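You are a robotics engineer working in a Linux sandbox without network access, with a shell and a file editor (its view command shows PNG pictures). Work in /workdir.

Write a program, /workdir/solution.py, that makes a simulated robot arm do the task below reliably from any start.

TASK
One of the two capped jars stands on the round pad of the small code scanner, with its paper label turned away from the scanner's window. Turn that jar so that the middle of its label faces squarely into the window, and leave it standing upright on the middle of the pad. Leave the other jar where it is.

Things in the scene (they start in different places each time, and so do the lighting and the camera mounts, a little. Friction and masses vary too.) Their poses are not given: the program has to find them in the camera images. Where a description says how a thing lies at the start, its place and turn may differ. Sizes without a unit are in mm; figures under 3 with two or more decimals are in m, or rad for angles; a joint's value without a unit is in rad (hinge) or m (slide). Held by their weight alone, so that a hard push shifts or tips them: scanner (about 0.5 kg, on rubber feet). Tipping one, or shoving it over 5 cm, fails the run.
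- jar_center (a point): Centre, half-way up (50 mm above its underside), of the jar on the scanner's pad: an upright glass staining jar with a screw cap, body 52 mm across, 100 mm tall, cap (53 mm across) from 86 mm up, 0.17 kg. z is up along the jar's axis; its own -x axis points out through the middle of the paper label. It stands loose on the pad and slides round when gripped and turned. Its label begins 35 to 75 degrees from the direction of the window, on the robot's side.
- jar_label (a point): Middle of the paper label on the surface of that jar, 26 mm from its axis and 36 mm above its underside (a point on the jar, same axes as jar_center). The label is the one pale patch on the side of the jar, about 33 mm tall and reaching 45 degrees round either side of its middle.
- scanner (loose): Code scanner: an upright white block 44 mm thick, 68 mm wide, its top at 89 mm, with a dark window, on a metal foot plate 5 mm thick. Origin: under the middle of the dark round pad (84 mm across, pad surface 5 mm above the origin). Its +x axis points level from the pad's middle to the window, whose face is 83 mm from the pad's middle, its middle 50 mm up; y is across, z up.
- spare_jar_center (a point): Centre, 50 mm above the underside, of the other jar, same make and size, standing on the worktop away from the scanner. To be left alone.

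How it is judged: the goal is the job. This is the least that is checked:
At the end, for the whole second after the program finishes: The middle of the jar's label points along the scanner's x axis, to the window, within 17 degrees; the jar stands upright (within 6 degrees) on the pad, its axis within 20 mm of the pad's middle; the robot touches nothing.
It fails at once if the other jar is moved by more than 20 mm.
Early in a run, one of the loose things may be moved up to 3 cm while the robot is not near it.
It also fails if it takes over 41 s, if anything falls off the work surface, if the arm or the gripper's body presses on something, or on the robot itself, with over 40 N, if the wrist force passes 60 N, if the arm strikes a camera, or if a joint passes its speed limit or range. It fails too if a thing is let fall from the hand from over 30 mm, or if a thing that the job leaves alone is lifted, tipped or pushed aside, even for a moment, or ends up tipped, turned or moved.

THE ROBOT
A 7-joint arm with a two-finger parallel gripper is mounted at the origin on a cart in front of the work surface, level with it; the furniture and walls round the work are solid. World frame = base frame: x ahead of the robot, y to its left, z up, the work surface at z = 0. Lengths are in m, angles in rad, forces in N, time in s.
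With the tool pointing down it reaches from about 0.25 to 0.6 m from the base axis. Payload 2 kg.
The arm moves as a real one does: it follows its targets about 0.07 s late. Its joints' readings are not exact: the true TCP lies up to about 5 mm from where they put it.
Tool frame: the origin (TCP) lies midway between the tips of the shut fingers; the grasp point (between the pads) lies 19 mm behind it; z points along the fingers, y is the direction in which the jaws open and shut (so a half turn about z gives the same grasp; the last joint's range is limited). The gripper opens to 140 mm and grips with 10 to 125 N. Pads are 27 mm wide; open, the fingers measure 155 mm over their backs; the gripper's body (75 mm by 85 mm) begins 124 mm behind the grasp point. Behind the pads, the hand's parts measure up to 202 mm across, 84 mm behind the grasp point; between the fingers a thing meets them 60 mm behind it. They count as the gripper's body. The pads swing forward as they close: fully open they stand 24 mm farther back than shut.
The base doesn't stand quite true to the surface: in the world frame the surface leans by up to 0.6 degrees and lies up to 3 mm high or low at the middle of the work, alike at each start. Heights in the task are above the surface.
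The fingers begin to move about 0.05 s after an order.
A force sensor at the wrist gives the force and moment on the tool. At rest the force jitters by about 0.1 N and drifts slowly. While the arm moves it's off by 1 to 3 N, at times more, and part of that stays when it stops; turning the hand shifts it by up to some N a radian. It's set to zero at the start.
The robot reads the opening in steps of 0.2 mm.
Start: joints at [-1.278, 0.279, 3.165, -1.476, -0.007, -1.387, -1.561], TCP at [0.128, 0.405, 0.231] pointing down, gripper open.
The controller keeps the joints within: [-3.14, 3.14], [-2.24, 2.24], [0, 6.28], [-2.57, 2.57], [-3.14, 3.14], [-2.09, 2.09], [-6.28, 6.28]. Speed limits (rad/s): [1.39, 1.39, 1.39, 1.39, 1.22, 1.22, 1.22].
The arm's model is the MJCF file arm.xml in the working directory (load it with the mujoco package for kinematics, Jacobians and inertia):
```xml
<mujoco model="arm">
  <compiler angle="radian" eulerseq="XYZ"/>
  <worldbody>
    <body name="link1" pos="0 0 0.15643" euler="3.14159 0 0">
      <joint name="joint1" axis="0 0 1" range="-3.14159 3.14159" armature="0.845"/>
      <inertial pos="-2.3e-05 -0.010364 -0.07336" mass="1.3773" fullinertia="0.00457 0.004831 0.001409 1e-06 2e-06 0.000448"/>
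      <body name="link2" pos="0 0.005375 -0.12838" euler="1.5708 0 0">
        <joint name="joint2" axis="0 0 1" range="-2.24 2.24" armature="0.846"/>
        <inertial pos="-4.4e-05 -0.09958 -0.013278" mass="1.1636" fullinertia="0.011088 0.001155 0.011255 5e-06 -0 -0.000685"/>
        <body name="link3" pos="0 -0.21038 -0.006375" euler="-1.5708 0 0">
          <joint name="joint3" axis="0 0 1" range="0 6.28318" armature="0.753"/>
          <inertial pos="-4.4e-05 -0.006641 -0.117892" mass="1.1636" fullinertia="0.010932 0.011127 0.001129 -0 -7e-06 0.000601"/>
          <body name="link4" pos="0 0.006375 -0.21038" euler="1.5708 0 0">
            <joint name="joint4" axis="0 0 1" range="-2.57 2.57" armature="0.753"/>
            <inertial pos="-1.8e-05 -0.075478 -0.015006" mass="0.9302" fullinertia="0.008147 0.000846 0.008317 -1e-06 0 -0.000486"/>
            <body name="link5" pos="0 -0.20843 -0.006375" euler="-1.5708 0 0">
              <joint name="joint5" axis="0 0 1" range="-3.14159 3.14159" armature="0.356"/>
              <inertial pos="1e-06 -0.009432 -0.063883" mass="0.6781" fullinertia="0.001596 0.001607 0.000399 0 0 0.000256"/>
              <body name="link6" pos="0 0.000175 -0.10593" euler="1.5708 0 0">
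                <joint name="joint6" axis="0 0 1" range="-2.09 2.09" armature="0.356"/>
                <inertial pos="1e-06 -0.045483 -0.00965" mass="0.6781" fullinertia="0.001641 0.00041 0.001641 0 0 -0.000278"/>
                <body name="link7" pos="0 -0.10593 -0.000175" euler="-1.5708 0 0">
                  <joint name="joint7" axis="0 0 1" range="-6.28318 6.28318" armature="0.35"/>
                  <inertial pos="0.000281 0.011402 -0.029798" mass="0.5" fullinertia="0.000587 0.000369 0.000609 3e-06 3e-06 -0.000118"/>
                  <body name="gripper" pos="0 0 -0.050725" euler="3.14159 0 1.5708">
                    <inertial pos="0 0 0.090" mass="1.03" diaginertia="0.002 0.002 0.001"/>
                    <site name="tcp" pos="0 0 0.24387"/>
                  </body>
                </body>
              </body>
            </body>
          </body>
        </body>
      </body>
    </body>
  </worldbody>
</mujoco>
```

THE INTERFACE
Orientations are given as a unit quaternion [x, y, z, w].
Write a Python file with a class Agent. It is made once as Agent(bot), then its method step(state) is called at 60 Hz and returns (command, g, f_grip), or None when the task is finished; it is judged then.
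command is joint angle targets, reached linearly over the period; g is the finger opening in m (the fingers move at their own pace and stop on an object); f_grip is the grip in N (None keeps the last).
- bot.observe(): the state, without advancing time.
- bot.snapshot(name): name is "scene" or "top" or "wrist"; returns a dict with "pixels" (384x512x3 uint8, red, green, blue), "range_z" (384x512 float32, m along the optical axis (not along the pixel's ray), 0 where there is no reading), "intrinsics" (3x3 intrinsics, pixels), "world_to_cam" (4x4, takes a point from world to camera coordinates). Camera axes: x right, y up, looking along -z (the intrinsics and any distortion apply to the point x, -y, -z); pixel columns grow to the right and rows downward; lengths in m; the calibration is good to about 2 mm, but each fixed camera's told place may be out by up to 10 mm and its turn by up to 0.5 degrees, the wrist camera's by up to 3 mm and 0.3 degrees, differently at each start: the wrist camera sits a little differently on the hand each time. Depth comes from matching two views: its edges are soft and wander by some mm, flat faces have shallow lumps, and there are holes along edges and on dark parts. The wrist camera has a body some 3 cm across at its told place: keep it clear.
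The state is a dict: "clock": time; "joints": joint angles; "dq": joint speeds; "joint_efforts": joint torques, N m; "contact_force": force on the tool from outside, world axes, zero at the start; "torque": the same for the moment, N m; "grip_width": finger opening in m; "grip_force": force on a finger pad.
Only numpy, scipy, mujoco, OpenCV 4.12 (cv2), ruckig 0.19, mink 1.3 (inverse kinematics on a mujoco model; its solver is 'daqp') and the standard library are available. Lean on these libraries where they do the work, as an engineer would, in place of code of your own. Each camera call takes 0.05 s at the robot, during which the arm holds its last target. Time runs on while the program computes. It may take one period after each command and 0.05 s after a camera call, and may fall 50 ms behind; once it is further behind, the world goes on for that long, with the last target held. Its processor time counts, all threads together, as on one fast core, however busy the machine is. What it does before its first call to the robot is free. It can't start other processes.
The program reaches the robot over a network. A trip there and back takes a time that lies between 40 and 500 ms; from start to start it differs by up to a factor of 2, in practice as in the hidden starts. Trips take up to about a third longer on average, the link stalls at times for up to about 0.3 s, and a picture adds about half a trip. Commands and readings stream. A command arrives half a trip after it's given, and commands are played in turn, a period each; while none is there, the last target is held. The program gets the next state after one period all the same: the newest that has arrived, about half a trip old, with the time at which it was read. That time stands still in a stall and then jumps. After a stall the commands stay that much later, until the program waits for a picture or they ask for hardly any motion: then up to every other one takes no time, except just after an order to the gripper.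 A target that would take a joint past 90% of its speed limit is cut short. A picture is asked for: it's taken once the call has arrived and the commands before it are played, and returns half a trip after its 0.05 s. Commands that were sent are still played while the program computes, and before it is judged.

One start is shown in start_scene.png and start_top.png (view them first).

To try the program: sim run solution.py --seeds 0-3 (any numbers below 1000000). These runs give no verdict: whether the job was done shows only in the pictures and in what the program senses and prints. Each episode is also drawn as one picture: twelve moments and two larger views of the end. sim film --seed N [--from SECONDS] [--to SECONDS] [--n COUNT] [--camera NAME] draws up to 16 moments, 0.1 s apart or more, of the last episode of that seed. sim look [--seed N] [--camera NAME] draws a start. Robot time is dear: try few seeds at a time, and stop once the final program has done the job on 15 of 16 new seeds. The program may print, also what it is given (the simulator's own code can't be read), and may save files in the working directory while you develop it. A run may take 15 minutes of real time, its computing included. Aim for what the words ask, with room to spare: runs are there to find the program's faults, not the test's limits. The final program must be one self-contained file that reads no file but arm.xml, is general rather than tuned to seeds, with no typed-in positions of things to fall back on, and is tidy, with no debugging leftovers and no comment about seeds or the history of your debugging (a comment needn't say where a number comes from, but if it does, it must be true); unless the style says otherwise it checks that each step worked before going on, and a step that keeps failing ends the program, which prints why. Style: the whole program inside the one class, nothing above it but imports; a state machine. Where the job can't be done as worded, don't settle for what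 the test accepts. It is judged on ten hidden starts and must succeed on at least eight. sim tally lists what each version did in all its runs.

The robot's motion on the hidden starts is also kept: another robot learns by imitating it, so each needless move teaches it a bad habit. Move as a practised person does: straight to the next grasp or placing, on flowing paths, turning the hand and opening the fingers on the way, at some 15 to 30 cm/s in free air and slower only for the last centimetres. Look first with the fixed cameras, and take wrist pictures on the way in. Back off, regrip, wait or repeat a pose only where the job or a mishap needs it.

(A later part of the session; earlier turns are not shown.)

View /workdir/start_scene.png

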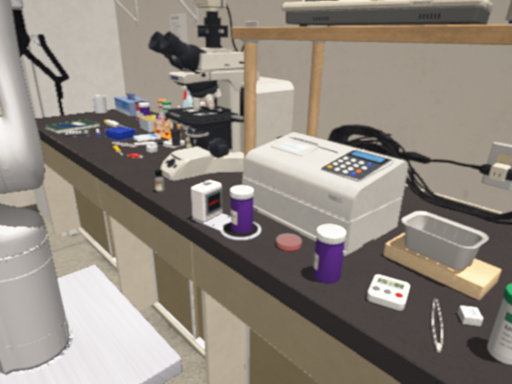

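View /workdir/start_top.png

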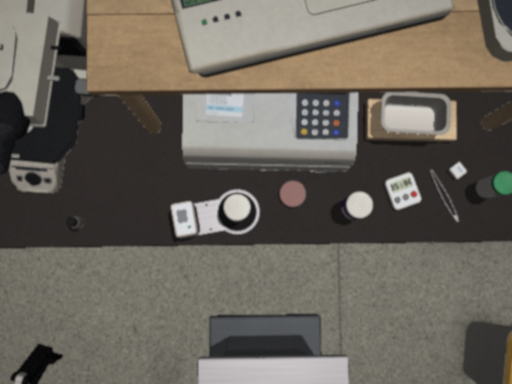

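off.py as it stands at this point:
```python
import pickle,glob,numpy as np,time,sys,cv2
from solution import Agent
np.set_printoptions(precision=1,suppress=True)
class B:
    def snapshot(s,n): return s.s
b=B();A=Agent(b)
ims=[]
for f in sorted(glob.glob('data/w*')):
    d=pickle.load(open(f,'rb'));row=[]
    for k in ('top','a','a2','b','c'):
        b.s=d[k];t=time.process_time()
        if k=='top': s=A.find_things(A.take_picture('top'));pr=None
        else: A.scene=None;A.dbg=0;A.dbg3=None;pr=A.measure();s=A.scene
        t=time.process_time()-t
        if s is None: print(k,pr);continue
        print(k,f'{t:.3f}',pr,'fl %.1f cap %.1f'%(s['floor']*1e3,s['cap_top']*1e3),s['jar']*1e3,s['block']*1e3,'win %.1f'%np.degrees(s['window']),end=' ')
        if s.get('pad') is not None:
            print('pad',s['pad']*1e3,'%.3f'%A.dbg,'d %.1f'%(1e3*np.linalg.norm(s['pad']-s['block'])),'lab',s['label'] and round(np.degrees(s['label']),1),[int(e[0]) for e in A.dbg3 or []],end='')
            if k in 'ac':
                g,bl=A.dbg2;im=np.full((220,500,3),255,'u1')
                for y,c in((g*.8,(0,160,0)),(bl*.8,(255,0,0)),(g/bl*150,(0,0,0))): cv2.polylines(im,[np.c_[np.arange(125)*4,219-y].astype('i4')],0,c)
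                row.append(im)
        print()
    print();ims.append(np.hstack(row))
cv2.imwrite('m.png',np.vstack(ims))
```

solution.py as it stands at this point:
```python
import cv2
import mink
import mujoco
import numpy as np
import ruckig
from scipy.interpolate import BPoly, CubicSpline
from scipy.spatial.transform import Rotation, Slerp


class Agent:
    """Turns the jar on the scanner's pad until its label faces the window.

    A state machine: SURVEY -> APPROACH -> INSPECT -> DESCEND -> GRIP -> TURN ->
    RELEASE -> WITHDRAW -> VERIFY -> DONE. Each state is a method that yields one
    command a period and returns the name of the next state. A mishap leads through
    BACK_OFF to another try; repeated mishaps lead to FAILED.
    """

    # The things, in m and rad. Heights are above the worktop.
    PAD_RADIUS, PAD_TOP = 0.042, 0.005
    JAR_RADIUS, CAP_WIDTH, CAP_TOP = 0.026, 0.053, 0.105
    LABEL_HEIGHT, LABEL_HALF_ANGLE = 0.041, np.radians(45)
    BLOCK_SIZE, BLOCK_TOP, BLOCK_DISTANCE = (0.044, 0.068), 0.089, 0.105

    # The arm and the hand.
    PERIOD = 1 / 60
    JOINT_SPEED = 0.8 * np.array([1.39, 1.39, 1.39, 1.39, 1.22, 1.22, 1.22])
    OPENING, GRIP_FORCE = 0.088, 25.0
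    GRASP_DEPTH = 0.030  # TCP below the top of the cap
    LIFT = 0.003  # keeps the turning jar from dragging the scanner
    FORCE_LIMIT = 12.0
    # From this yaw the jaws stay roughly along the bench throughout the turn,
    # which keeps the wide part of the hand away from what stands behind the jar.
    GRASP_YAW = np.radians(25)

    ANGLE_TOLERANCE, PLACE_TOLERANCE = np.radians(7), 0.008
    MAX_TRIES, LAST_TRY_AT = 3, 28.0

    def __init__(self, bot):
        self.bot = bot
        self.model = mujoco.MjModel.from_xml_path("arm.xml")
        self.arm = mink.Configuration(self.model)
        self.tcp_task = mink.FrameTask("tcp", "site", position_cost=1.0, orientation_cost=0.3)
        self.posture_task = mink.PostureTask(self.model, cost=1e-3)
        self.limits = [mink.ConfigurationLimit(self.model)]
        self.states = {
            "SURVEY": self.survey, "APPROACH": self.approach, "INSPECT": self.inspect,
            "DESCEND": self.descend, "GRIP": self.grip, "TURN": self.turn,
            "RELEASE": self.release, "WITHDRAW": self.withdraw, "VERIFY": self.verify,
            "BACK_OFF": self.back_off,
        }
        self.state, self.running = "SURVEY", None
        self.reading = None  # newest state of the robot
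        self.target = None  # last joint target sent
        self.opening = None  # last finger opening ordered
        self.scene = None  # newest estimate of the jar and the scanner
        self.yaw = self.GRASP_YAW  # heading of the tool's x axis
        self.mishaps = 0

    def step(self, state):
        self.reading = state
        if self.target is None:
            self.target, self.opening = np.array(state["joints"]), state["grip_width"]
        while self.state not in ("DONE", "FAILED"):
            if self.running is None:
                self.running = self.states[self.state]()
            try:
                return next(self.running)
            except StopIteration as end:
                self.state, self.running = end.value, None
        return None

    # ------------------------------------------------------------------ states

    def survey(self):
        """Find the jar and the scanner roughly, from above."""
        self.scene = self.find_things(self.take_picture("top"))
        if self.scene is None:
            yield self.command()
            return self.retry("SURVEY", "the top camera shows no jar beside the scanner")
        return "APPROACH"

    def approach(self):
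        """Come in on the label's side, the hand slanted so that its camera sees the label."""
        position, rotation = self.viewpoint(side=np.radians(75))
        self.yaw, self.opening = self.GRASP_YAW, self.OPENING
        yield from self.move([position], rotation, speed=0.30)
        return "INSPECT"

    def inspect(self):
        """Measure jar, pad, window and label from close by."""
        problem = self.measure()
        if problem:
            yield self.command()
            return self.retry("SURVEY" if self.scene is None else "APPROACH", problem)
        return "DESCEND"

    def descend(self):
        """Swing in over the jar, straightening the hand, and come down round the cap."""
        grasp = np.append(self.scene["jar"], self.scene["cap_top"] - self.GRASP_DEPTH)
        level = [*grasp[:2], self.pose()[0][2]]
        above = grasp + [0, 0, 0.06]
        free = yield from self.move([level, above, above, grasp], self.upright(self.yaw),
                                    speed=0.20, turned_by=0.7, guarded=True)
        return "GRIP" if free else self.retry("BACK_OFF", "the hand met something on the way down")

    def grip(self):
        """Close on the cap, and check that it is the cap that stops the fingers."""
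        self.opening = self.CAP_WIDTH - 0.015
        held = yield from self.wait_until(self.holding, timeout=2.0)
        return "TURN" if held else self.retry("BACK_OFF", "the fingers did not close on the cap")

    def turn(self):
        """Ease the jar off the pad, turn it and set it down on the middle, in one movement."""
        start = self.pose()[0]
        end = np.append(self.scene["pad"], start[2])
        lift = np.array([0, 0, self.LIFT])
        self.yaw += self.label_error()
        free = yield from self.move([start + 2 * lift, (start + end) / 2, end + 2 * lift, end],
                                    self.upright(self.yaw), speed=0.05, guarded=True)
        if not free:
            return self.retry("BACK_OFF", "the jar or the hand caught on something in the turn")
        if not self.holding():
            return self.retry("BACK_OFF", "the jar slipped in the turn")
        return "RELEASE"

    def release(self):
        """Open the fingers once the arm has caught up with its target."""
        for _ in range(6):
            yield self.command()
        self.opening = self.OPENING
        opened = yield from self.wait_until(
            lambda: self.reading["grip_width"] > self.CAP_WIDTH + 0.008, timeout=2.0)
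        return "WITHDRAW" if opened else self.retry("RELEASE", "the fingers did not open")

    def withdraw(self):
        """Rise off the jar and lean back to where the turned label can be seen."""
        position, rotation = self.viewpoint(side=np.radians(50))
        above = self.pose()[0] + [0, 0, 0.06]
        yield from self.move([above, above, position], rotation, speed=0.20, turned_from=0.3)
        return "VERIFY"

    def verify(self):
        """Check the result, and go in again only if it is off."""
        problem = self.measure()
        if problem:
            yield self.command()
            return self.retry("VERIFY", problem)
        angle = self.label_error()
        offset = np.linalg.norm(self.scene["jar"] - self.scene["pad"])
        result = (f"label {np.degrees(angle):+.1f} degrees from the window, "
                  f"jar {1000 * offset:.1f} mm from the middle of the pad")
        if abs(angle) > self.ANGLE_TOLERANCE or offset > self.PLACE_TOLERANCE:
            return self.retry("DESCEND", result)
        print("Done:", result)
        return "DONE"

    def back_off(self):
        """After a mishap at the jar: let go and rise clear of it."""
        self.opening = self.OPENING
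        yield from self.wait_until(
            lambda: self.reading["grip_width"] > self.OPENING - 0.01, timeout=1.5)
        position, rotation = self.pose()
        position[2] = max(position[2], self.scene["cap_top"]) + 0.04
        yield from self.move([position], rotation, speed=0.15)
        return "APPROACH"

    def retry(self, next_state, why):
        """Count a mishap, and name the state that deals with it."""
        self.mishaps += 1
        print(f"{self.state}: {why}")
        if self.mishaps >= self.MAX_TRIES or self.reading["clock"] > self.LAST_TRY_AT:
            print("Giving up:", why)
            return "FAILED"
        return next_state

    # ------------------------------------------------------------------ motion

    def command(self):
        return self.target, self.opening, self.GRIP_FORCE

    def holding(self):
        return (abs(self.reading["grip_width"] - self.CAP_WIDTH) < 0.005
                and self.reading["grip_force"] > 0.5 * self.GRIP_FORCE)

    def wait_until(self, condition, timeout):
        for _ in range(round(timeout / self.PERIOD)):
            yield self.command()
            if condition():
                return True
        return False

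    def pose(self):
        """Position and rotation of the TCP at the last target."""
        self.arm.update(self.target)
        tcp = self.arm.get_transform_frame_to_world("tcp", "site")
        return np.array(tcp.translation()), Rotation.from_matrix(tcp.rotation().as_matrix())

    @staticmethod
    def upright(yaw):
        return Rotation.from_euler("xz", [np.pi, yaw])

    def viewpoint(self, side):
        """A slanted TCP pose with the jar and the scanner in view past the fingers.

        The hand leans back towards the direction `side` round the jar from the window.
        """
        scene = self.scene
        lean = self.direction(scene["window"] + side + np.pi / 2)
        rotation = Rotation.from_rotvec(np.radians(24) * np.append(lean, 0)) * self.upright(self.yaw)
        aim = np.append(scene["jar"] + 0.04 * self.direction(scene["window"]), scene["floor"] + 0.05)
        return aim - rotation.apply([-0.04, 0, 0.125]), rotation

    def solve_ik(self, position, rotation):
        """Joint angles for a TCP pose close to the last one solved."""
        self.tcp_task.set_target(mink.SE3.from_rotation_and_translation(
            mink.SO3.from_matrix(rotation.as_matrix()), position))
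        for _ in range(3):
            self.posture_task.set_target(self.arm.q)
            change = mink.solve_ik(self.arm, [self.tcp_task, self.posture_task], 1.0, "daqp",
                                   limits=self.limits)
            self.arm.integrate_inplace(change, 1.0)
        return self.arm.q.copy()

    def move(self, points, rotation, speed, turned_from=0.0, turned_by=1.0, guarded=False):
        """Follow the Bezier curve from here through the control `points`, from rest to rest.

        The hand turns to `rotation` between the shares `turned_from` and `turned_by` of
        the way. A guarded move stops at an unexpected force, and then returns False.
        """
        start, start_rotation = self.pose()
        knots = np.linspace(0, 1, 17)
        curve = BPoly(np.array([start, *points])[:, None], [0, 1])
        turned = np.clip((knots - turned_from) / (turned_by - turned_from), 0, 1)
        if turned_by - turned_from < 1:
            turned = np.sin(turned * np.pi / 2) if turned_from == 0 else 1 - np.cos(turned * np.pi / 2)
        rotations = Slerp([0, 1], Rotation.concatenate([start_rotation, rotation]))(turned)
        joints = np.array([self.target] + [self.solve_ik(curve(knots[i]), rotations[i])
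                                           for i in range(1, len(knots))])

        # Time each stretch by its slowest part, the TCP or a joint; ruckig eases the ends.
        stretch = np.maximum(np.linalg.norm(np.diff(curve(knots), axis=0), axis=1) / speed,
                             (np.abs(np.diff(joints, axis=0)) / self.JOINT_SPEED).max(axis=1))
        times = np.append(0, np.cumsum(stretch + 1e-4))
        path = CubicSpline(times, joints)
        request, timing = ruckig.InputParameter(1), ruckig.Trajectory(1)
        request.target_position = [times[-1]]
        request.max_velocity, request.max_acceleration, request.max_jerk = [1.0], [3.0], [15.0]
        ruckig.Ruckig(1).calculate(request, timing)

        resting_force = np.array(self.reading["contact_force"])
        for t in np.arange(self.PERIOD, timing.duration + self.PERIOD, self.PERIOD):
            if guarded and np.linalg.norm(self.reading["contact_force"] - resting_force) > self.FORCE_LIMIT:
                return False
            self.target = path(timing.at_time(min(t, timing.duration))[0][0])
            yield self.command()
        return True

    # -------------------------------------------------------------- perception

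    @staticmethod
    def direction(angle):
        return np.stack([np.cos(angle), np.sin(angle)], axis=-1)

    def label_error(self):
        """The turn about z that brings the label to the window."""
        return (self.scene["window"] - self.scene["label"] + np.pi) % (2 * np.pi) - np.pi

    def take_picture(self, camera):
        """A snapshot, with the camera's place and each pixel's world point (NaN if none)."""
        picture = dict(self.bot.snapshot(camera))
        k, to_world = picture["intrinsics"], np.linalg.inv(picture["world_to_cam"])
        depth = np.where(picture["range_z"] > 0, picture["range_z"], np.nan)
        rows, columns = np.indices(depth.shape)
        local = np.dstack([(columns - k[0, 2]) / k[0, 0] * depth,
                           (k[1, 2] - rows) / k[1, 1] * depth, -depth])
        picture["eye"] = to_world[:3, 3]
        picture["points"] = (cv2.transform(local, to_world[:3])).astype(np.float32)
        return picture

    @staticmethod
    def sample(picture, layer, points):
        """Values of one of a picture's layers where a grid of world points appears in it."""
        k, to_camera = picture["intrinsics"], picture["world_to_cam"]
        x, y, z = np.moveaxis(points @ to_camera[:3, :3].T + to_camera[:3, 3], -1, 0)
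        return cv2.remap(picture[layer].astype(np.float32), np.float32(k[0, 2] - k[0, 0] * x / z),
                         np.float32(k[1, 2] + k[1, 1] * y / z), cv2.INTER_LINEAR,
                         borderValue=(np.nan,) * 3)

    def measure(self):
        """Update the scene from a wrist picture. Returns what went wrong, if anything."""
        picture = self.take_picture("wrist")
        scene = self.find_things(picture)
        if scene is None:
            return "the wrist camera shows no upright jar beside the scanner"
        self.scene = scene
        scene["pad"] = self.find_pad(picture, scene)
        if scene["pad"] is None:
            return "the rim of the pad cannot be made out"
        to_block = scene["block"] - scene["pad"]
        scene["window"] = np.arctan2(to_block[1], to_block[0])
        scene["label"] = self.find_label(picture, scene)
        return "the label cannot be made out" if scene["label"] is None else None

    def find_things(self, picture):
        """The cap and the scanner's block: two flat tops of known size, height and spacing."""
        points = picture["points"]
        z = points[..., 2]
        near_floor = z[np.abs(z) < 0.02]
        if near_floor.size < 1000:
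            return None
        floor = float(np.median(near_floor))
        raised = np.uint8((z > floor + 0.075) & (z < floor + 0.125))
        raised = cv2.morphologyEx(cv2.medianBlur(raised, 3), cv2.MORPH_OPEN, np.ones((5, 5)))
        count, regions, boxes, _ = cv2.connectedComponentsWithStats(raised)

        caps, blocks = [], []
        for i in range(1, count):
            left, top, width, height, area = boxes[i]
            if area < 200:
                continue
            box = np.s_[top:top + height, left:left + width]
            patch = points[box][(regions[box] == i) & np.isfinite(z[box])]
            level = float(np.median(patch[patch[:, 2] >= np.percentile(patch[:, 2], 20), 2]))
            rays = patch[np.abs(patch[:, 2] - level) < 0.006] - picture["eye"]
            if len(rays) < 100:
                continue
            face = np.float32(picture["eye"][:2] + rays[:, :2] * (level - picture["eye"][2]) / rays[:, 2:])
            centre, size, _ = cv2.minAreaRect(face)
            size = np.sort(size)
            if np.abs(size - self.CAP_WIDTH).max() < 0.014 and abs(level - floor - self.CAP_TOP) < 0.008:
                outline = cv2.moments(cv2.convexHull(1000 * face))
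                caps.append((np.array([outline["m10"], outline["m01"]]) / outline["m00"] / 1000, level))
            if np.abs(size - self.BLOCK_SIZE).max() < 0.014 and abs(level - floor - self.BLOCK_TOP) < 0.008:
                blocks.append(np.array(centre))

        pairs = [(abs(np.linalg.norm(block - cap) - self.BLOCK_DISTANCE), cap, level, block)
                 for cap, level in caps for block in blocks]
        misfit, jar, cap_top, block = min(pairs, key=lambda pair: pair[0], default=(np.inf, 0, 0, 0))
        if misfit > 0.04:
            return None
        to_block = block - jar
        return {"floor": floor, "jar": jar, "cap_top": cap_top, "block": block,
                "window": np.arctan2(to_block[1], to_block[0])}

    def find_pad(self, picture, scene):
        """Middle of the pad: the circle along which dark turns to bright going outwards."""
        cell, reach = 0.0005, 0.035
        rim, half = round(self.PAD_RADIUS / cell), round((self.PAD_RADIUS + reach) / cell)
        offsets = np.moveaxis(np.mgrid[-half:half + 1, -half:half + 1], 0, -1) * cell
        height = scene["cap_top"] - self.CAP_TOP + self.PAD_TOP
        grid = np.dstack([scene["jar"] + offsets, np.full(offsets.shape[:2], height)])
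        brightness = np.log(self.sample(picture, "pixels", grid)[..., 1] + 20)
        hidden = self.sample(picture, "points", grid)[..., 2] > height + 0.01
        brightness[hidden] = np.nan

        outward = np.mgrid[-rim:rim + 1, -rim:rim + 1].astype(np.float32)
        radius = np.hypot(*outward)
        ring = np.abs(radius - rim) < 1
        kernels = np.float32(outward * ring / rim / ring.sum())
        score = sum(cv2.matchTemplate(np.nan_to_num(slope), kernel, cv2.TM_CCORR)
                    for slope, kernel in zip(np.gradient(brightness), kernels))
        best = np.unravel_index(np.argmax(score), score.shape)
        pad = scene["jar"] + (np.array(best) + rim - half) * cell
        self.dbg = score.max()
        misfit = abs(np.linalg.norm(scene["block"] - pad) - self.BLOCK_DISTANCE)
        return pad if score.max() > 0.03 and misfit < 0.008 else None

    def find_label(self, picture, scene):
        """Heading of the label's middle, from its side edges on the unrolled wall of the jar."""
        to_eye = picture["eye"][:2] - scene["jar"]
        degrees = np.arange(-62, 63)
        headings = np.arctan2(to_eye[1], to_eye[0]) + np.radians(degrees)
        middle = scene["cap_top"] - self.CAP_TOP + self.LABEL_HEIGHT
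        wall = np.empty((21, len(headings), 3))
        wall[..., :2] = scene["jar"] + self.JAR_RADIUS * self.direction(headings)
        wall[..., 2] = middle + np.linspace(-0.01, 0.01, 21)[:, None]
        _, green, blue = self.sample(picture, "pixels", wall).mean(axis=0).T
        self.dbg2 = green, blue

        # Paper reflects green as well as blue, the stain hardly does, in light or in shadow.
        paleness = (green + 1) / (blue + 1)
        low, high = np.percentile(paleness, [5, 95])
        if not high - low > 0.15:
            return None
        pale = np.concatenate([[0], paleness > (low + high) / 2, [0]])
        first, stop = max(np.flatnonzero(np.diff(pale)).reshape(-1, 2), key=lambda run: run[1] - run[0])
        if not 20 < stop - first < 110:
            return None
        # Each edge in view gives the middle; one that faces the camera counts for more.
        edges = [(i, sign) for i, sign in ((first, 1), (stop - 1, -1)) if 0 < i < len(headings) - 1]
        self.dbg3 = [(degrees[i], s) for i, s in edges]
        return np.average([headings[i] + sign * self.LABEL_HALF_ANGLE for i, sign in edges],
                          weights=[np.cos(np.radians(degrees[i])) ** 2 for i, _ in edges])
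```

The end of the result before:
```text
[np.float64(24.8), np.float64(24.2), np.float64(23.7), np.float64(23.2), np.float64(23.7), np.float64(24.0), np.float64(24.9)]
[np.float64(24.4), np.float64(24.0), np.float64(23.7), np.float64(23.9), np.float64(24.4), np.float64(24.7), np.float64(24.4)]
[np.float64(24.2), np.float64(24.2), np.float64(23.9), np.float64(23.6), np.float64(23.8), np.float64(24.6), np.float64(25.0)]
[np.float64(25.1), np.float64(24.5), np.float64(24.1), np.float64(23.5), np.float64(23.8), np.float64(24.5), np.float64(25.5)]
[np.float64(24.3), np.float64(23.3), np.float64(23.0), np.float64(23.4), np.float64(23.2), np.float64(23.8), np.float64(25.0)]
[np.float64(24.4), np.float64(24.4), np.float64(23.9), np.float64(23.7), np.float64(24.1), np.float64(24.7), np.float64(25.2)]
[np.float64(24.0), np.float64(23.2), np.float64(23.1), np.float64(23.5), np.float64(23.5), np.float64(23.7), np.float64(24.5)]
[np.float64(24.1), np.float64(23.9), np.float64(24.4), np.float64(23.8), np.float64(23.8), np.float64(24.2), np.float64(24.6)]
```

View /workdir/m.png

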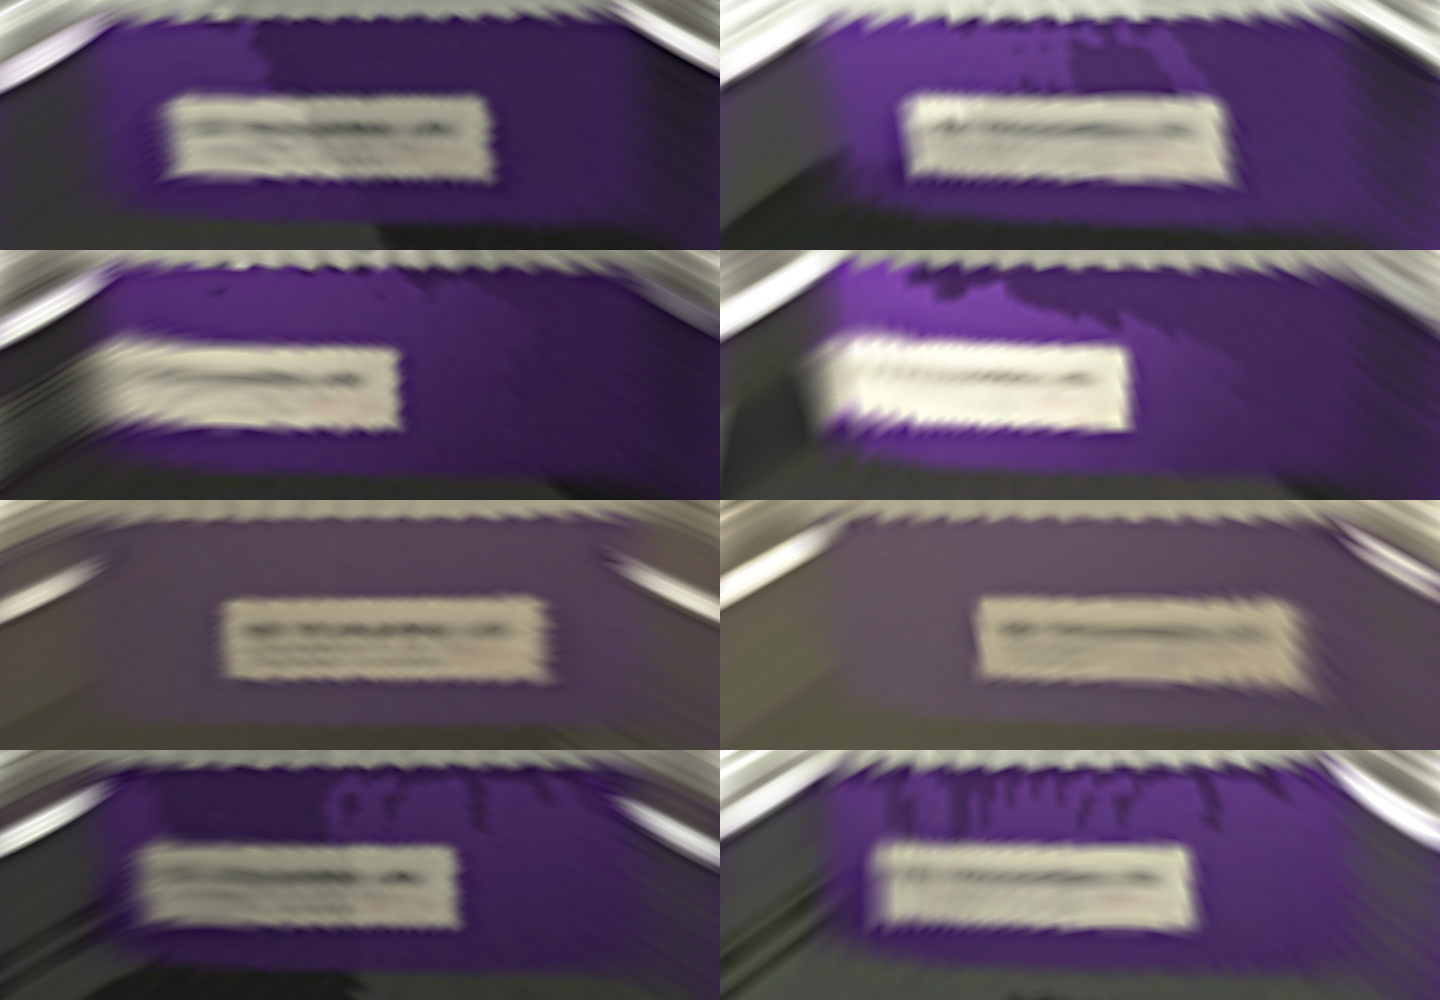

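```bash
cd /workdir; python - <<'E'
s=open('solution.py').read()
s=s.replace("JAR_RADIUS, CAP_WIDTH, CAP_TOP = 0.026, 0.053, 0.105","CAP_WIDTH, CAP_TOP = 0.053, 0.105\n    WALL_RADIUS = 0.024  # of the stained wall and its label, as the camera sees them")
s=s.replace("0.089, 0.105","0.089, 0.107")
s=s.replace("from scipy.spatial","from scipy.optimize import least_squares\nfrom scipy.spatial")
s=s.replace('''        to_eye = picture["eye"][:2] - scene["jar"]
''','''        middle = scene["cap_top"] - self.CAP_TOP + self.LABEL_HEIGHT
        band = picture["points"][np.abs(picture["points"][..., 2] - middle) < 0.02][:, :2]
        band = band[np.linalg.norm(band - scene["jar"], axis=1) < self.WALL_RADIUS + 0.005]
        if len(band) < 50:
            return None
        axis = least_squares(lambda c: np.linalg.norm(band - c, axis=1) - self.WALL_RADIUS,
                             scene["jar"], loss="soft_l1", f_scale=0.0005, x_scale=0.001).x
        print('ax',(axis-scene['jar'])*1e3,end=' ')

        to_eye = picture["eye"][:2] - axis
''')
s=s.replace('''np.radians(degrees)
        middle = scene["cap_top"] - self.CAP_TOP + self.LABEL_HEIGHT
''','''np.radians(degrees)
''').replace('scene["jar"] + self.JAR_RADIUS *','axis + self.WALL_RADIUS *')
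open('solution.py','w').write(s)
E
python off.py | grep -v '^b'
```

```text
top 0.023 None fl 1.6 cap 103.8 [462.  119.5] [491.2 214.7] win 73.0 
ax [-0.1 -0.5] a 0.051 None fl -2.9 cap 102.5 [456.  122.9] [486.2 221.7] win 76.7 pad [461.5 116.9] 0.226 d 107.7 lab 135.4 [-59, 35]
ax [-0.  -0.6] a2 0.043 None fl -2.9 cap 102.4 [455.8 123. ] [485.7 221.8] win 76.9 pad [461.3 117. ] 0.229 d 107.5 lab 135.6 [-58, 35]
ax [-0.5 -0.3] c 0.040 None fl -3.3 cap 102.9 [457.7 121. ] [487.4 218.4] win 76.3 pad [462.2 115. ] 0.207 d 106.4 lab 137.4 [-52, 40]

top 0.015 None fl 2.8 cap 107.5 [451.2 130.9] [477.7 235.1] win 75.7 
ax [-0.3 -0.2] a 0.041 None fl -4.1 cap 101.0 [445.9 135.6] [470.  237.2] win 79.2 pad [449.9 132.1] 0.227 d 107.0 lab 111.4 [10]
ax [-0.3 -0.3] a2 0.047 None fl -4.1 cap 101.0 [445.9 135.5] [470.4 237.1] win 78.9 pad [449.9 132. ] 0.223 d 107.1 lab 110.3 [9]
ax [-0.   0.2] c 0.032 None fl -3.5 cap 101.8 [448.1 133.1] [472.3 234.4] win 79.1 pad [452.1 129.1] 0.226 d 107.2 lab 113.1 [14]

top 0.010 None fl -6.1 cap 97.0 [448.7 242.7] [421.2 345.1] win 105.0 
ax [ 0.4 -0.9] a 0.039 None fl -4.1 cap 101.0 [454.9 233.8] [427.3 337.9] win 106.0 pad [457.4 232.8] 0.170 d 109.3 lab 154.8 [-40, 51]
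ax [-0.1 -0.9] a2 0.047 None fl -4.1 cap 101.1 [455.2 233.8] [427.5 338. ] win 105.9 pad [457.2 233.3] 0.171 d 108.9 lab 154.3 [-40, 50]
ax [-0.4 -0.1] c 0.040 None fl -4.6 cap 101.1 [455.2 232.8] [426.9 336.5] win 105.6 pad [456.2 231.3] 0.171 d 109.1 lab 159.7 [-28]

top 0.013 None fl 3.9 cap 105.1 [465.8 147.4] [460.  255.3] win 93.1 
ax [ 0.1 -0.7] a 0.040 None fl -2.5 cap 102.3 [462.3 157.7] [456.6 266.3] win 94.3 pad [464.8 158.7] 0.223 d 107.9 lab 130.8 [25]
ax [ 0.4 -0.9] a2 0.037 None fl -2.5 cap 102.4 [462.3 157.8] [456.1 265.8] win 94.6 pad [464.8 158.3] 0.221 d 107.8 lab 131.8 [26]
ax [-0.1 -0.1] c 0.035 None fl -2.8 cap 102.8 [464. 157.] [458.1 265.7] win 93.9 pad [465.5 157.5] 0.183 d 108.5 lab 132.9 [31]
```

```bash
cd /workdir; sed -i "/print('ax'/d;/self.dbg/d" solution.py
cat > wrap.txt <<'E'

import pickle, os, time
Base = Agent
class Agent(Base):
    def __init__(s, bot):
        super().__init__(bot); s.L=[]; s.P=[]; s.last=None
    def take_picture(s, c):
        p=super().take_picture(c); s.P.append((s.state,{k:p[k] for k in ('pixels','range_z','intrinsics','world_to_cam')})); return p
    def step(s, st):
        r=super().step(st)
        s.L.append((s.state,st,s.target.copy(),s.opening))
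        if s.state!=s.last:
            s.last=s.state
            sc={k:(np.round(np.degrees(v),1) if k in('window','label') else np.round(v*1e3,1)).tolist() for k,v in (s.scene or {}).items() if v is not None}
            print('%.2f'%st['clock'],s.state,'w%.1f g%.1f'%(st['grip_width']*1e3,st['grip_force']),st['contact_force'].round(1),sc if s.state in('APPROACH','DESCEND','DONE','FAILED') else '')
        if r is None:
            n='data/r%d.pkl'%os.getpid(); pickle.dump((s.L,s.P),open(n,'wb')); print(n)
        return r
E
cat solution.py wrap.txt > dev.py; sim run dev.py --seeds 0-3
```

```text
seed 0: ran (9.09 s)
  peaks (forces smoothed over 0.04 s; joint_speed as a share of its limit): {'wrist_N': 2.62, 'joint_speed': 0.8}
  printed:
    0.00 APPROACH w140.1 g0.0 [0. 0. 0.] {'floor': 1.6, 'jar': [462.0, 119.5], 'cap_top': 103.8, 'block': [491.2, 214.7], 'window': 73.0}
    2.06 DESCEND w88.0 g0.0 [ 5.3 -2.9  1.1] {'floor': -3.1, 'jar': [456.3, 123.9], 'cap_top': 102.0, 'block': [486.1, 222.8], 'window': 76.8, 'pad': [461.3, 117.4], 'label': 137.2}
    3.92 GRIP w88.0 g0.0 [ 4.5 -2.6 -1.9] 
    4.31 TURN w51.7 g26.0 [ 4.  -2.   2.1] 
    5.73 RELEASE w51.7 g25.9 [ 5.3 -9.1 -0.7] 
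    6.09 WITHDRAW w61.6 g0.0 [ 4.4 -8.8  0. ] 
    Done: label +1.9 degrees from the window, jar 5.0 mm from the middle of the pad
    7.44 DONE w88.0 g0.0 [ 3. -6.  2.] {'floor': -4.1, 'jar': [458.2, 118.9], 'cap_top': 102.7, 'block': [486.8, 222.4], 'window': 76.6, 'pad': [461.2, 114.9], 'label': 74.7}
    data/r1402.pkl
seed 1: ran (8.45 s)
  peaks (forces smoothed over 0.04 s; joint_speed as a share of its limit): {'wrist_N': 2.95, 'joint_speed': 0.8}
  printed:
    0.00 APPROACH w140.1 g0.0 [0. 0. 0.] {'floor': -6.1, 'jar': [448.7, 242.7], 'cap_top': 97.0, 'block': [421.2, 345.1], 'window': 105.0}
    1.77 DESCEND w88.0 g0.0 [-4.4 -0.6 -1. ] {'floor': -3.6, 'jar': [455.8, 232.6], 'cap_top': 101.4, 'block': [428.1, 336.4], 'window': 106.1, 'pad': [457.8, 233.1], 'label': 152.2}
    3.52 GRIP w88.0 g0.0 [-5.1 -0.4 -1.3] 
    3.88 TURN w51.7 g26.0 [-5.3 -0.   7.4] 
    5.12 RELEASE w51.7 g25.1 [-5.9  0.7 -1.2] 
    5.47 WITHDRAW w63.7 g0.0 [-6.1  1.1  0.1] 
    Done: label -0.2 degrees from the window, jar 1.6 mm from the middle of the pad
    6.83 DONE w88.0 g0.0 [-7.8  2.4 -2.7] {'floor': -4.1, 'jar': [457.2, 232.9], 'cap_top': 101.4, 'block': [427.0, 336.8], 'window': 105.7, 'pad': [456.7, 231.4], 'label': 105.9}
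    data/r1408.pkl
seed 2: ran (8.49 s)
  peaks (forces smoothed over 0.04 s; joint_speed as a share of its limit): {'wrist_N': 2.6, 'joint_speed': 0.8}
  printed:
    0.00 APPROACH w140.1 g0.0 [0. 0. 0.] {'floor': 2.8, 'jar': [451.2, 130.9], 'cap_top': 107.5, 'block': [477.7, 235.1], 'window': 75.7}
    2.05 DESCEND w88.0 g0.0 [-0.1 -1.5  0.3] {'floor': -4.4, 'jar': [446.3, 135.4], 'cap_top': 100.7, 'block': [470.3, 237.8], 'window': 79.0, 'pad': [449.8, 131.9], 'label': 111.6}
    3.78 GRIP w88.0 g0.0 [-1.8 -0.2 -0.3] 
    4.10 TURN w51.9 g25.8 [-1.2 -0.3  2.6] 
    5.13 RELEASE w51.9 g25.6 [-2.  -1.7 -2.1] 
    5.52 WITHDRAW w61.8 g0.0 [-2.2 -0.8  0.4] 
    Done: label +0.6 degrees from the window, jar 5.0 mm from the middle of the pad
    6.88 DONE w88.0 g0.0 [-1.6  0.3  1.9] {'floor': -4.5, 'jar': [447.8, 134.6], 'cap_top': 100.7, 'block': [471.8, 238.2], 'window': 79.0, 'pad': [450.8, 130.6], 'label': 78.4}
    data/r1407.pkl
seed 3: ran (8.43 s)
  peaks (forces smoothed over 0.04 s; joint_speed as a share of its limit): {'wrist_N': 2.8, 'joint_speed': 0.8}
  printed:
    0.00 APPROACH w140.1 g0.0 [0. 0. 0.] {'floor': 3.9, 'jar': [465.8, 147.4], 'cap_top': 105.1, 'block': [460.0, 255.3], 'window': 93.1}
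    1.95 DESCEND w88.0 g0.0 [ 1.6 -3.   0.2] {'floor': -2.1, 'jar': [462.7, 157.0], 'cap_top': 102.7, 'block': [456.9, 265.4], 'window': 94.4, 'pad': [465.2, 158.0], 'label': 130.1}
    3.69 GRIP w88.0 g0.0 [ 0.7 -0.6 -0.6] 
    4.03 TURN w51.7 g26.0 [-0.4 -2.8  6.6] 
    5.11 RELEASE w51.7 g25.3 [ 0.5 -2.6 -2. ] 
    5.47 WITHDRAW w61.6 g0.0 [-0.  -1.4 -0.2] 
    Done: label +0.1 degrees from the window, jar 1.6 mm from the middle of the pad
    6.83 DONE w88.0 g0.0 [-0.8 -0.4 -0.2] {'floor': -2.8, 'jar': [464.0, 158.5], 'cap_top': 102.6, 'block': [457.1, 267.1], 'window': 94.4, 'pad': [465.5, 158.0], 'label': 94.3}
    data/r1409.pkl
seed 0 drawn, picture: /workdir/pics/film_12_0.png
seed 1 drawn, picture: /workdir/pics/film_12_1.png
seed 2 drawn, picture: /workdir/pics/film_12_2.png
seed 3 drawn, picture: /workdir/pics/film_12_3.png
4 run
```

View /workdir/pics/film_12_0.png

```bash
cd /workdir; cat > lg.py <<'E'
import pickle,sys,numpy as np,mujoco,cv2
from scipy.spatial.transform import Rotation as R
np.set_printoptions(precision=1,suppress=True,linewidth=200)
m=mujoco.MjModel.from_xml_path('arm.xml');d=mujoco.MjData(m)
def fk(q): d.qpos[:]=q;mujoco.mj_kinematics(m,d);return d.site_xpos[0].copy()*1e3,d.site_xmat[0].reshape(3,3).copy()
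L,P=pickle.load(open(sys.argv[1],'rb'));pp=None
for i,(s,st,t,g) in enumerate(L):
    p,M=fk(t);a,_=fk(st['joints'])
    if i%5==0: print('%.2f'%st['clock'],s,p,a,'v%.0f'%(0 if pp is None else np.linalg.norm(p-pp)*60),'tilt%.0f yaw%.0f'%(np.degrees(np.arccos(min(1,-M[2,2]))),np.degrees(np.arctan2(M[1,0],M[0,0]))),'w%.1f g%.0f'%(st['grip_width']*1e3,st['grip_force']),st['contact_force'])
    pp=p
cv2.imwrite('m.png',np.hstack([cv2.resize(p['pixels'][20:280,100:420,::-1],None,fx=2.5,fy=2.5) for s,p in P[1:]]))
E
python lg.py data/r1402.pkl
```

View /workdir/m.png

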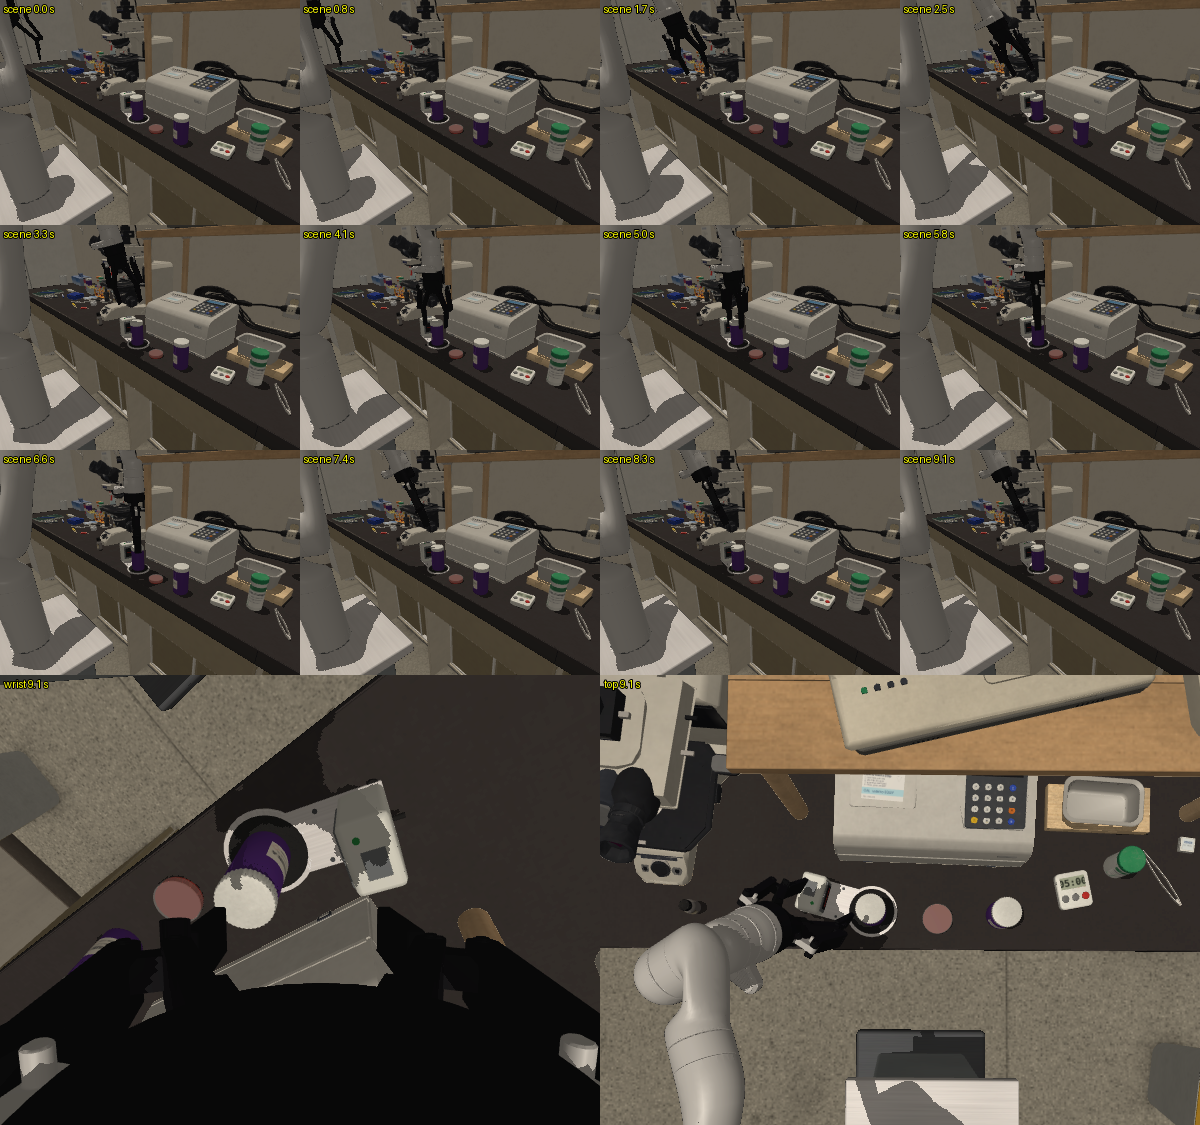

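```text
0.00 APPROACH [128.4 405.1 231.2] [128.4 405.1 231.2] v0 tilt0 yaw72 w140.1 g0 [0. 0. 0.]
0.27 APPROACH [129.  404.8 231.1] [128.4 405.2 231.2] v19 tilt0 yaw72 w140.1 g0 [-0.  -0.1 -0. ]
0.36 APPROACH [132.3 402.8 230.5] [128.4 405.2 231.2] v69 tilt0 yaw72 w140.1 g0 [ 0.  -0.2  0. ]
0.46 APPROACH [140.2 398.  229.2] [128.4 405.1 231.2] v142 tilt1 yaw71 w140.1 g0 [ 0.  -0.1  0.1]
0.53 APPROACH [153.5 390.1 227. ] [128.6 405.  231.2] v217 tilt2 yaw69 w123.9 g0 [-0.3  0.6 -0.7]
0.63 APPROACH [171.4 379.3 224. ] [131.  403.6 230.7] v273 tilt3 yaw66 w99.0 g0 [-1.1  1.3 -0.6]
0.69 APPROACH [191.9 366.9 220.5] [134.9 401.3 230. ] v298 tilt5 yaw64 w88.4 g0 [-1.8  1.2  0.1]
0.77 APPROACH [213.1 354.2 217. ] [143.7 396.  228.5] v300 tilt6 yaw61 w88.0 g0 [-3.  -0.   2.1]
0.88 APPROACH [234.3 341.5 213.4] [164.  383.9 225.1] v300 tilt8 yaw58 w88.0 g0 [-0.4 -0.2 -1. ]
0.97 APPROACH [255.5 328.7 209.8] [186.  370.7 221.5] v300 tilt9 yaw55 w88.0 g0 [-1.5 -1.4 -1.3]
1.03 APPROACH [276.6 316.  206.3] [203.1 360.3 218.6] v300 tilt11 yaw52 w88.0 g0 [1.5 0.9 1.6]
1.12 APPROACH [297.8 303.3 202.7] [226.6 346.1 214.7] v300 tilt12 yaw49 w88.0 g0 [1.1 0.7 0.1]
1.19 APPROACH [319.  290.5 199.2] [243.6 335.9 211.9] v300 tilt14 yaw46 w88.0 g0 [ 2.2 -0.8 -0. ]
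1.27 APPROACH [340.2 277.8 195.6] [264.8 323.1 208.4] v300 tilt15 yaw44 w88.0 g0 [ 0.8 -0.7  0. ]
1.35 APPROACH [361.4 265.1 192.1] [283.9 311.7 205.1] v300 tilt17 yaw41 w88.0 g0 [ 1.2  1.1 -2.3]
1.46 APPROACH [382.5 252.3 188.5] [311.5 295.1 200.5] v300 tilt18 yaw38 w88.0 g0 [ 2.4 -1.4 -0.7]
1.55 APPROACH [403.7 239.6 185. ] [334.7 281.1 196.6] v299 tilt20 yaw35 w88.0 g0 [2.4 0.  1.1]
1.60 APPROACH [424.1 227.3 181.5] [347.5 273.5 194.5] v277 tilt21 yaw33 w88.0 g0 [3.  0.1 1.5]
1.72 APPROACH [441.6 216.8 178.6] [377.1 255.7 189.6] v224 tilt22 yaw30 w88.0 g0 [3.9 0.6 0.6]
1.78 APPROACH [454.4 209.1 176.5] [394.1 245.5 186.7] v150 tilt23 yaw29 w88.0 g0 [ 0.7 -0.8 -0.2]
1.88 APPROACH [461.8 204.7 175.2] [419.  230.4 182.5] v76 tilt24 yaw28 w88.0 g0 [ 4.8 -2.7  0.3]
1.93 APPROACH [464.8 202.9 174.7] [430.5 223.4 180.6] v23 tilt24 yaw27 w88.0 g0 [ 6.2 -2.5  1.4]
2.02 APPROACH [465.2 202.6 174.6] [448.  212.6 177.6] v1 tilt24 yaw27 w88.0 g0 [ 5.9 -2.8  0.2]
2.47 DESCEND [465.2 202.5 174.6] [465.3 202.4 174.5] v5 tilt24 yaw27 w88.0 g0 [ 4.  -2.6  1.1]
2.52 DESCEND [465.1 201.1 174.6] [465.3 202.5 174.6] v27 tilt24 yaw27 w88.0 g0 [ 3.9 -2.7  1. ]
2.64 DESCEND [464.6 197.1 174.5] [465.3 202.6 174.6] v65 tilt23 yaw27 w88.0 g0 [ 3.9 -2.6  0.9]
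2.69 DESCEND [463.8 189.9 174.2] [465.2 202.5 174.6] v100 tilt22 yaw27 w88.0 g0 [ 3.9 -2.4  1. ]
2.80 DESCEND [462.7 180.3 173.2] [464.8 201.  174.4] v124 tilt20 yaw27 w88.0 g0 [ 4.4 -1.9  0.3]
2.87 DESCEND [461.5 169.9 171.2] [464.3 198.1 174.2] v129 tilt17 yaw26 w88.0 g0 [ 3.9 -2.7  1.2]
2.97 DESCEND [460.4 159.9 168.3] [463.7 191.  174.1] v123 tilt15 yaw26 w88.0 g0 [ 4.3 -1.8  1.9]
3.06 DESCEND [459.3 150.8 164.3] [462.4 183.  173. ] v118 tilt12 yaw26 w88.0 g0 [ 3.9 -1.7  2.4]
3.12 DESCEND [458.4 142.5 159. ] [461.5 174.8 171.8] v120 tilt9 yaw25 w88.0 g0 [ 3.9 -2.   0.8]
3.22 DESCEND [457.5 134.9 151.7] [460.4 163.1 169.1] v134 tilt6 yaw25 w88.0 g0 [ 3.4 -4.4  1.8]
3.30 DESCEND [456.8 128.1 139.8] [459.5 153.4 165.6] v192 tilt2 yaw25 w88.0 g0 [ 4.3 -3.6  0.7]
3.36 DESCEND [456.4 124.7 123.5] [458.9 147.2 162.4] v200 tilt0 yaw25 w88.0 g0 [ 4.  -4.1  0.3]
3.48 DESCEND [456.3 124.  107.3] [457.8 136.3 153.4] v189 tilt0 yaw25 w88.0 g0 [ 3.8 -2.3  0.3]
3.55 DESCEND [456.3 123.9  93. ] [457.4 130.1 144.2] v158 tilt0 yaw25 w88.0 g0 [ 5.2 -4.7  0.3]
3.64 DESCEND [456.3 123.9  82.2] [458.  124.  127.3] v110 tilt0 yaw25 w88.0 g0 [ 4.4 -4.9 -1.6]
3.72 DESCEND [456.3 123.9  75.5] [457.8 122.1 112. ] v60 tilt0 yaw25 w88.0 g0 [ 3.8 -4.  -0.1]
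3.80 DESCEND [456.3 123.9  72.6] [456.8 122.5  96.4] v20 tilt0 yaw25 w88.0 g0 [ 4.7 -3.3  0.1]
3.89 DESCEND [456.3 123.9  72. ] [456.  123.2  83.2] v2 tilt0 yaw25 w88.0 g0 [ 4.5 -2.6 -1.9]
3.95 GRIP [456.3 123.9  72. ] [455.8 123.4  77.5] v0 tilt0 yaw25 w88.0 g0 [ 4.  -2.1 -1.4]
4.06 GRIP [456.3 123.9  72. ] [455.7 123.6  72.2] v0 tilt0 yaw25 w88.0 g0 [ 4.1 -2.8 -0. ]
4.13 GRIP [456.3 123.9  72. ] [455.9 123.7  71.4] v0 tilt0 yaw25 w88.0 g0 [ 4.1 -3.2 -0.2]
4.22 GRIP [456.3 123.9  72. ] [456.1 123.7  71.6] v0 tilt0 yaw25 w69.8 g0 [ 4.2 -2.9 -0.1]
4.31 TURN [456.3 123.9  72. ] [456.5 123.6  72. ] v0 tilt0 yaw25 w51.7 g26 [ 4.  -2.   2.1]
4.36 TURN [456.3 123.9  72. ] [456.5 123.7  72.1] v2 tilt0 yaw25 w51.7 g26 [ 4.  -3.1  0.4]
4.47 TURN [456.3 123.9  72.3] [456.5 123.7  72.1] v5 tilt0 yaw24 w51.7 g26 [ 4.1 -2.8  0.3]
4.56 TURN [456.3 123.9  73. ] [456.4 123.7  72.1] v9 tilt0 yaw22 w51.7 g26 [ 4.2 -2.8  0.2]
4.63 TURN [456.4 123.7  73.8] [456.4 123.7  72.2] v10 tilt0 yaw19 w51.7 g26 [ 4.3 -2.8 -0.4]
4.71 TURN [456.7 123.3  74.5] [456.1 123.7  72.2] v10 tilt0 yaw14 w51.7 g26 [ 3.7 -3.3 -1.2]
4.78 TURN [457.2 122.7  74.8] [455.9 123.7  72.4] v11 tilt0 yaw9 w51.7 g26 [ 3.6 -3.5 -1.7]
4.89 TURN [457.8 122.   75. ] [455.9 123.6  73.2] v12 tilt0 yaw3 w51.7 g26 [ 4.6 -3.7 -1.2]
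4.97 TURN [458.4 121.1  75. ] [456.2 123.3  73.8] v13 tilt0 yaw-2 w51.7 g26 [ 5.  -3.8 -1.2]
5.06 TURN [459.1 120.2  75. ] [456.6 122.7  74.2] v14 tilt0 yaw-8 w51.7 g26 [ 4.6 -5.1 -2.5]
5.13 TURN [459.8 119.3  75. ] [457.2 122.   74.4] v13 tilt0 yaw-14 w51.7 g26 [ 3.2 -5.3 -3.5]
5.22 TURN [460.4 118.6  74.8] [457.9 121.   74.4] v11 tilt0 yaw-19 w51.7 g26 [ 6.2 -6.8 -1.8]
5.31 TURN [460.9 118.   74.5] [458.6 120.1  74.4] v10 tilt0 yaw-24 w51.7 g26 [ 5.5 -7.2 -2.8]
5.38 TURN [461.1 117.6  73.8] [459.2 119.3  74.3] v10 tilt0 yaw-29 w51.7 g26 [ 4.6 -6.2 -2. ]
5.46 TURN [461.3 117.4  73. ] [459.7 118.6  74.3] v10 tilt0 yaw-32 w51.7 g26 [ 4.  -7.4 -1.2]
5.56 TURN [461.3 117.4  72.3] [460.3 117.8  73.9] v6 tilt0 yaw-35 w51.7 g26 [ 5.1 -7.7 -0.4]
5.63 TURN [461.3 117.4  72. ] [460.7 117.5  73.5] v2 tilt0 yaw-35 w51.7 g26 [ 3.6 -7.7 -1.6]
5.70 TURN [461.3 117.4  72. ] [460.8 117.3  72.8] v0 tilt0 yaw-35 w51.7 g26 [ 4.4 -8.9 -1. ]
5.79 RELEASE [461.3 117.4  72. ] [460.9 117.3  72.1] v0 tilt0 yaw-35 w51.7 g26 [ 3.8 -9.5  2.7]
5.88 RELEASE [461.3 117.4  72. ] [461.  117.5  72.1] v0 tilt0 yaw-35 w51.7 g26 [ 3.4 -9.1  2.4]
5.97 RELEASE [461.3 117.4  72. ] [461.  117.7  72.2] v0 tilt0 yaw-35 w51.7 g26 [ 3.6 -8.9  1.8]
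6.06 RELEASE [461.3 117.4  72. ] [461.  117.7  72.1] v0 tilt0 yaw-35 w54.0 g0 [ 4.2 -8.9 -0.3]
6.14 WITHDRAW [461.3 117.4  72.1] [461.2 117.5  72. ] v5 tilt0 yaw-35 w74.1 g0 [ 4.1 -8.8  0.1]
6.21 WITHDRAW [461.3 117.4  73.7] [461.3 117.5  72. ] v30 tilt0 yaw-35 w87.4 g0 [ 4.2 -8.9  0. ]
6.30 WITHDRAW [461.3 117.4  78.3] [461.3 117.4  72. ] v75 tilt0 yaw-35 w88.0 g0 [ 4.2 -8.9 -0. ]
6.39 WITHDRAW [461.3 117.4  87. ] [461.2 117.4  72.2] v125 tilt0 yaw-35 w88.0 g0 [ 4.3 -9.  -0.3]
6.47 WITHDRAW [461.3 117.8  99.8] [461.1 117.4  73.7] v169 tilt0 yaw-35 w88.0 g0 [ 3.8 -8.8 -0.5]
6.55 WITHDRAW [461.4 119.7 115.1] [460.9 117.3  77.7] v194 tilt0 yaw-35 w88.0 g0 [ 3.1 -9.9 -1.3]
6.63 WITHDRAW [461.8 125.5 130. ] [460.7 117.3  85.9] v177 tilt2 yaw-35 w88.0 g0 [ 3.9 -9.1 -1.1]
6.72 WITHDRAW [462.3 132.7 139. ] [460.9 117.6  97.5] v128 tilt6 yaw-35 w88.0 g0 [  5.4 -10.    0.3]
6.80 WITHDRAW [462.8 140.2 145.9] [461.  118.9 112. ] v123 tilt9 yaw-35 w88.0 g0 [  4.4 -11.3  -0.9]
6.84 WITHDRAW [463.3 148.4 152.5] [461.6 120.  120. ] v130 tilt13 yaw-35 w88.0 g0 [  6.5 -12.6   1.9]
6.93 WITHDRAW [463.9 157.5 159. ] [463.3 126.2 134.7] v137 tilt16 yaw-35 w88.0 g0 [ 4.4 -9.4  3. ]
7.04 WITHDRAW [464.5 166.7 165.5] [463.5 137.1 144.9] v131 tilt19 yaw-35 w88.0 g0 [ 4.2 -9.8  1.9]
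7.13 WITHDRAW [465.1 174.6 170.9] [463.6 146.6 151.9] v103 tilt22 yaw-34 w88.0 g0 [ 3.2 -8.6  3. ]
7.21 WITHDRAW [465.4 180.  174.6] [463.9 154.8 157.6] v60 tilt23 yaw-34 w88.0 g0 [ 3.7 -8.5  2.3]
7.31 WITHDRAW [465.6 182.5 176.3] [464.5 166.3 165.2] v21 tilt24 yaw-34 w88.0 g0 [ 4.2 -7.7  2.3]
7.39 WITHDRAW [465.6 183.  176.6] [464.8 175.1 170.6] v2 tilt24 yaw-34 w88.0 g0 [ 3.1 -7.   4.5]
```

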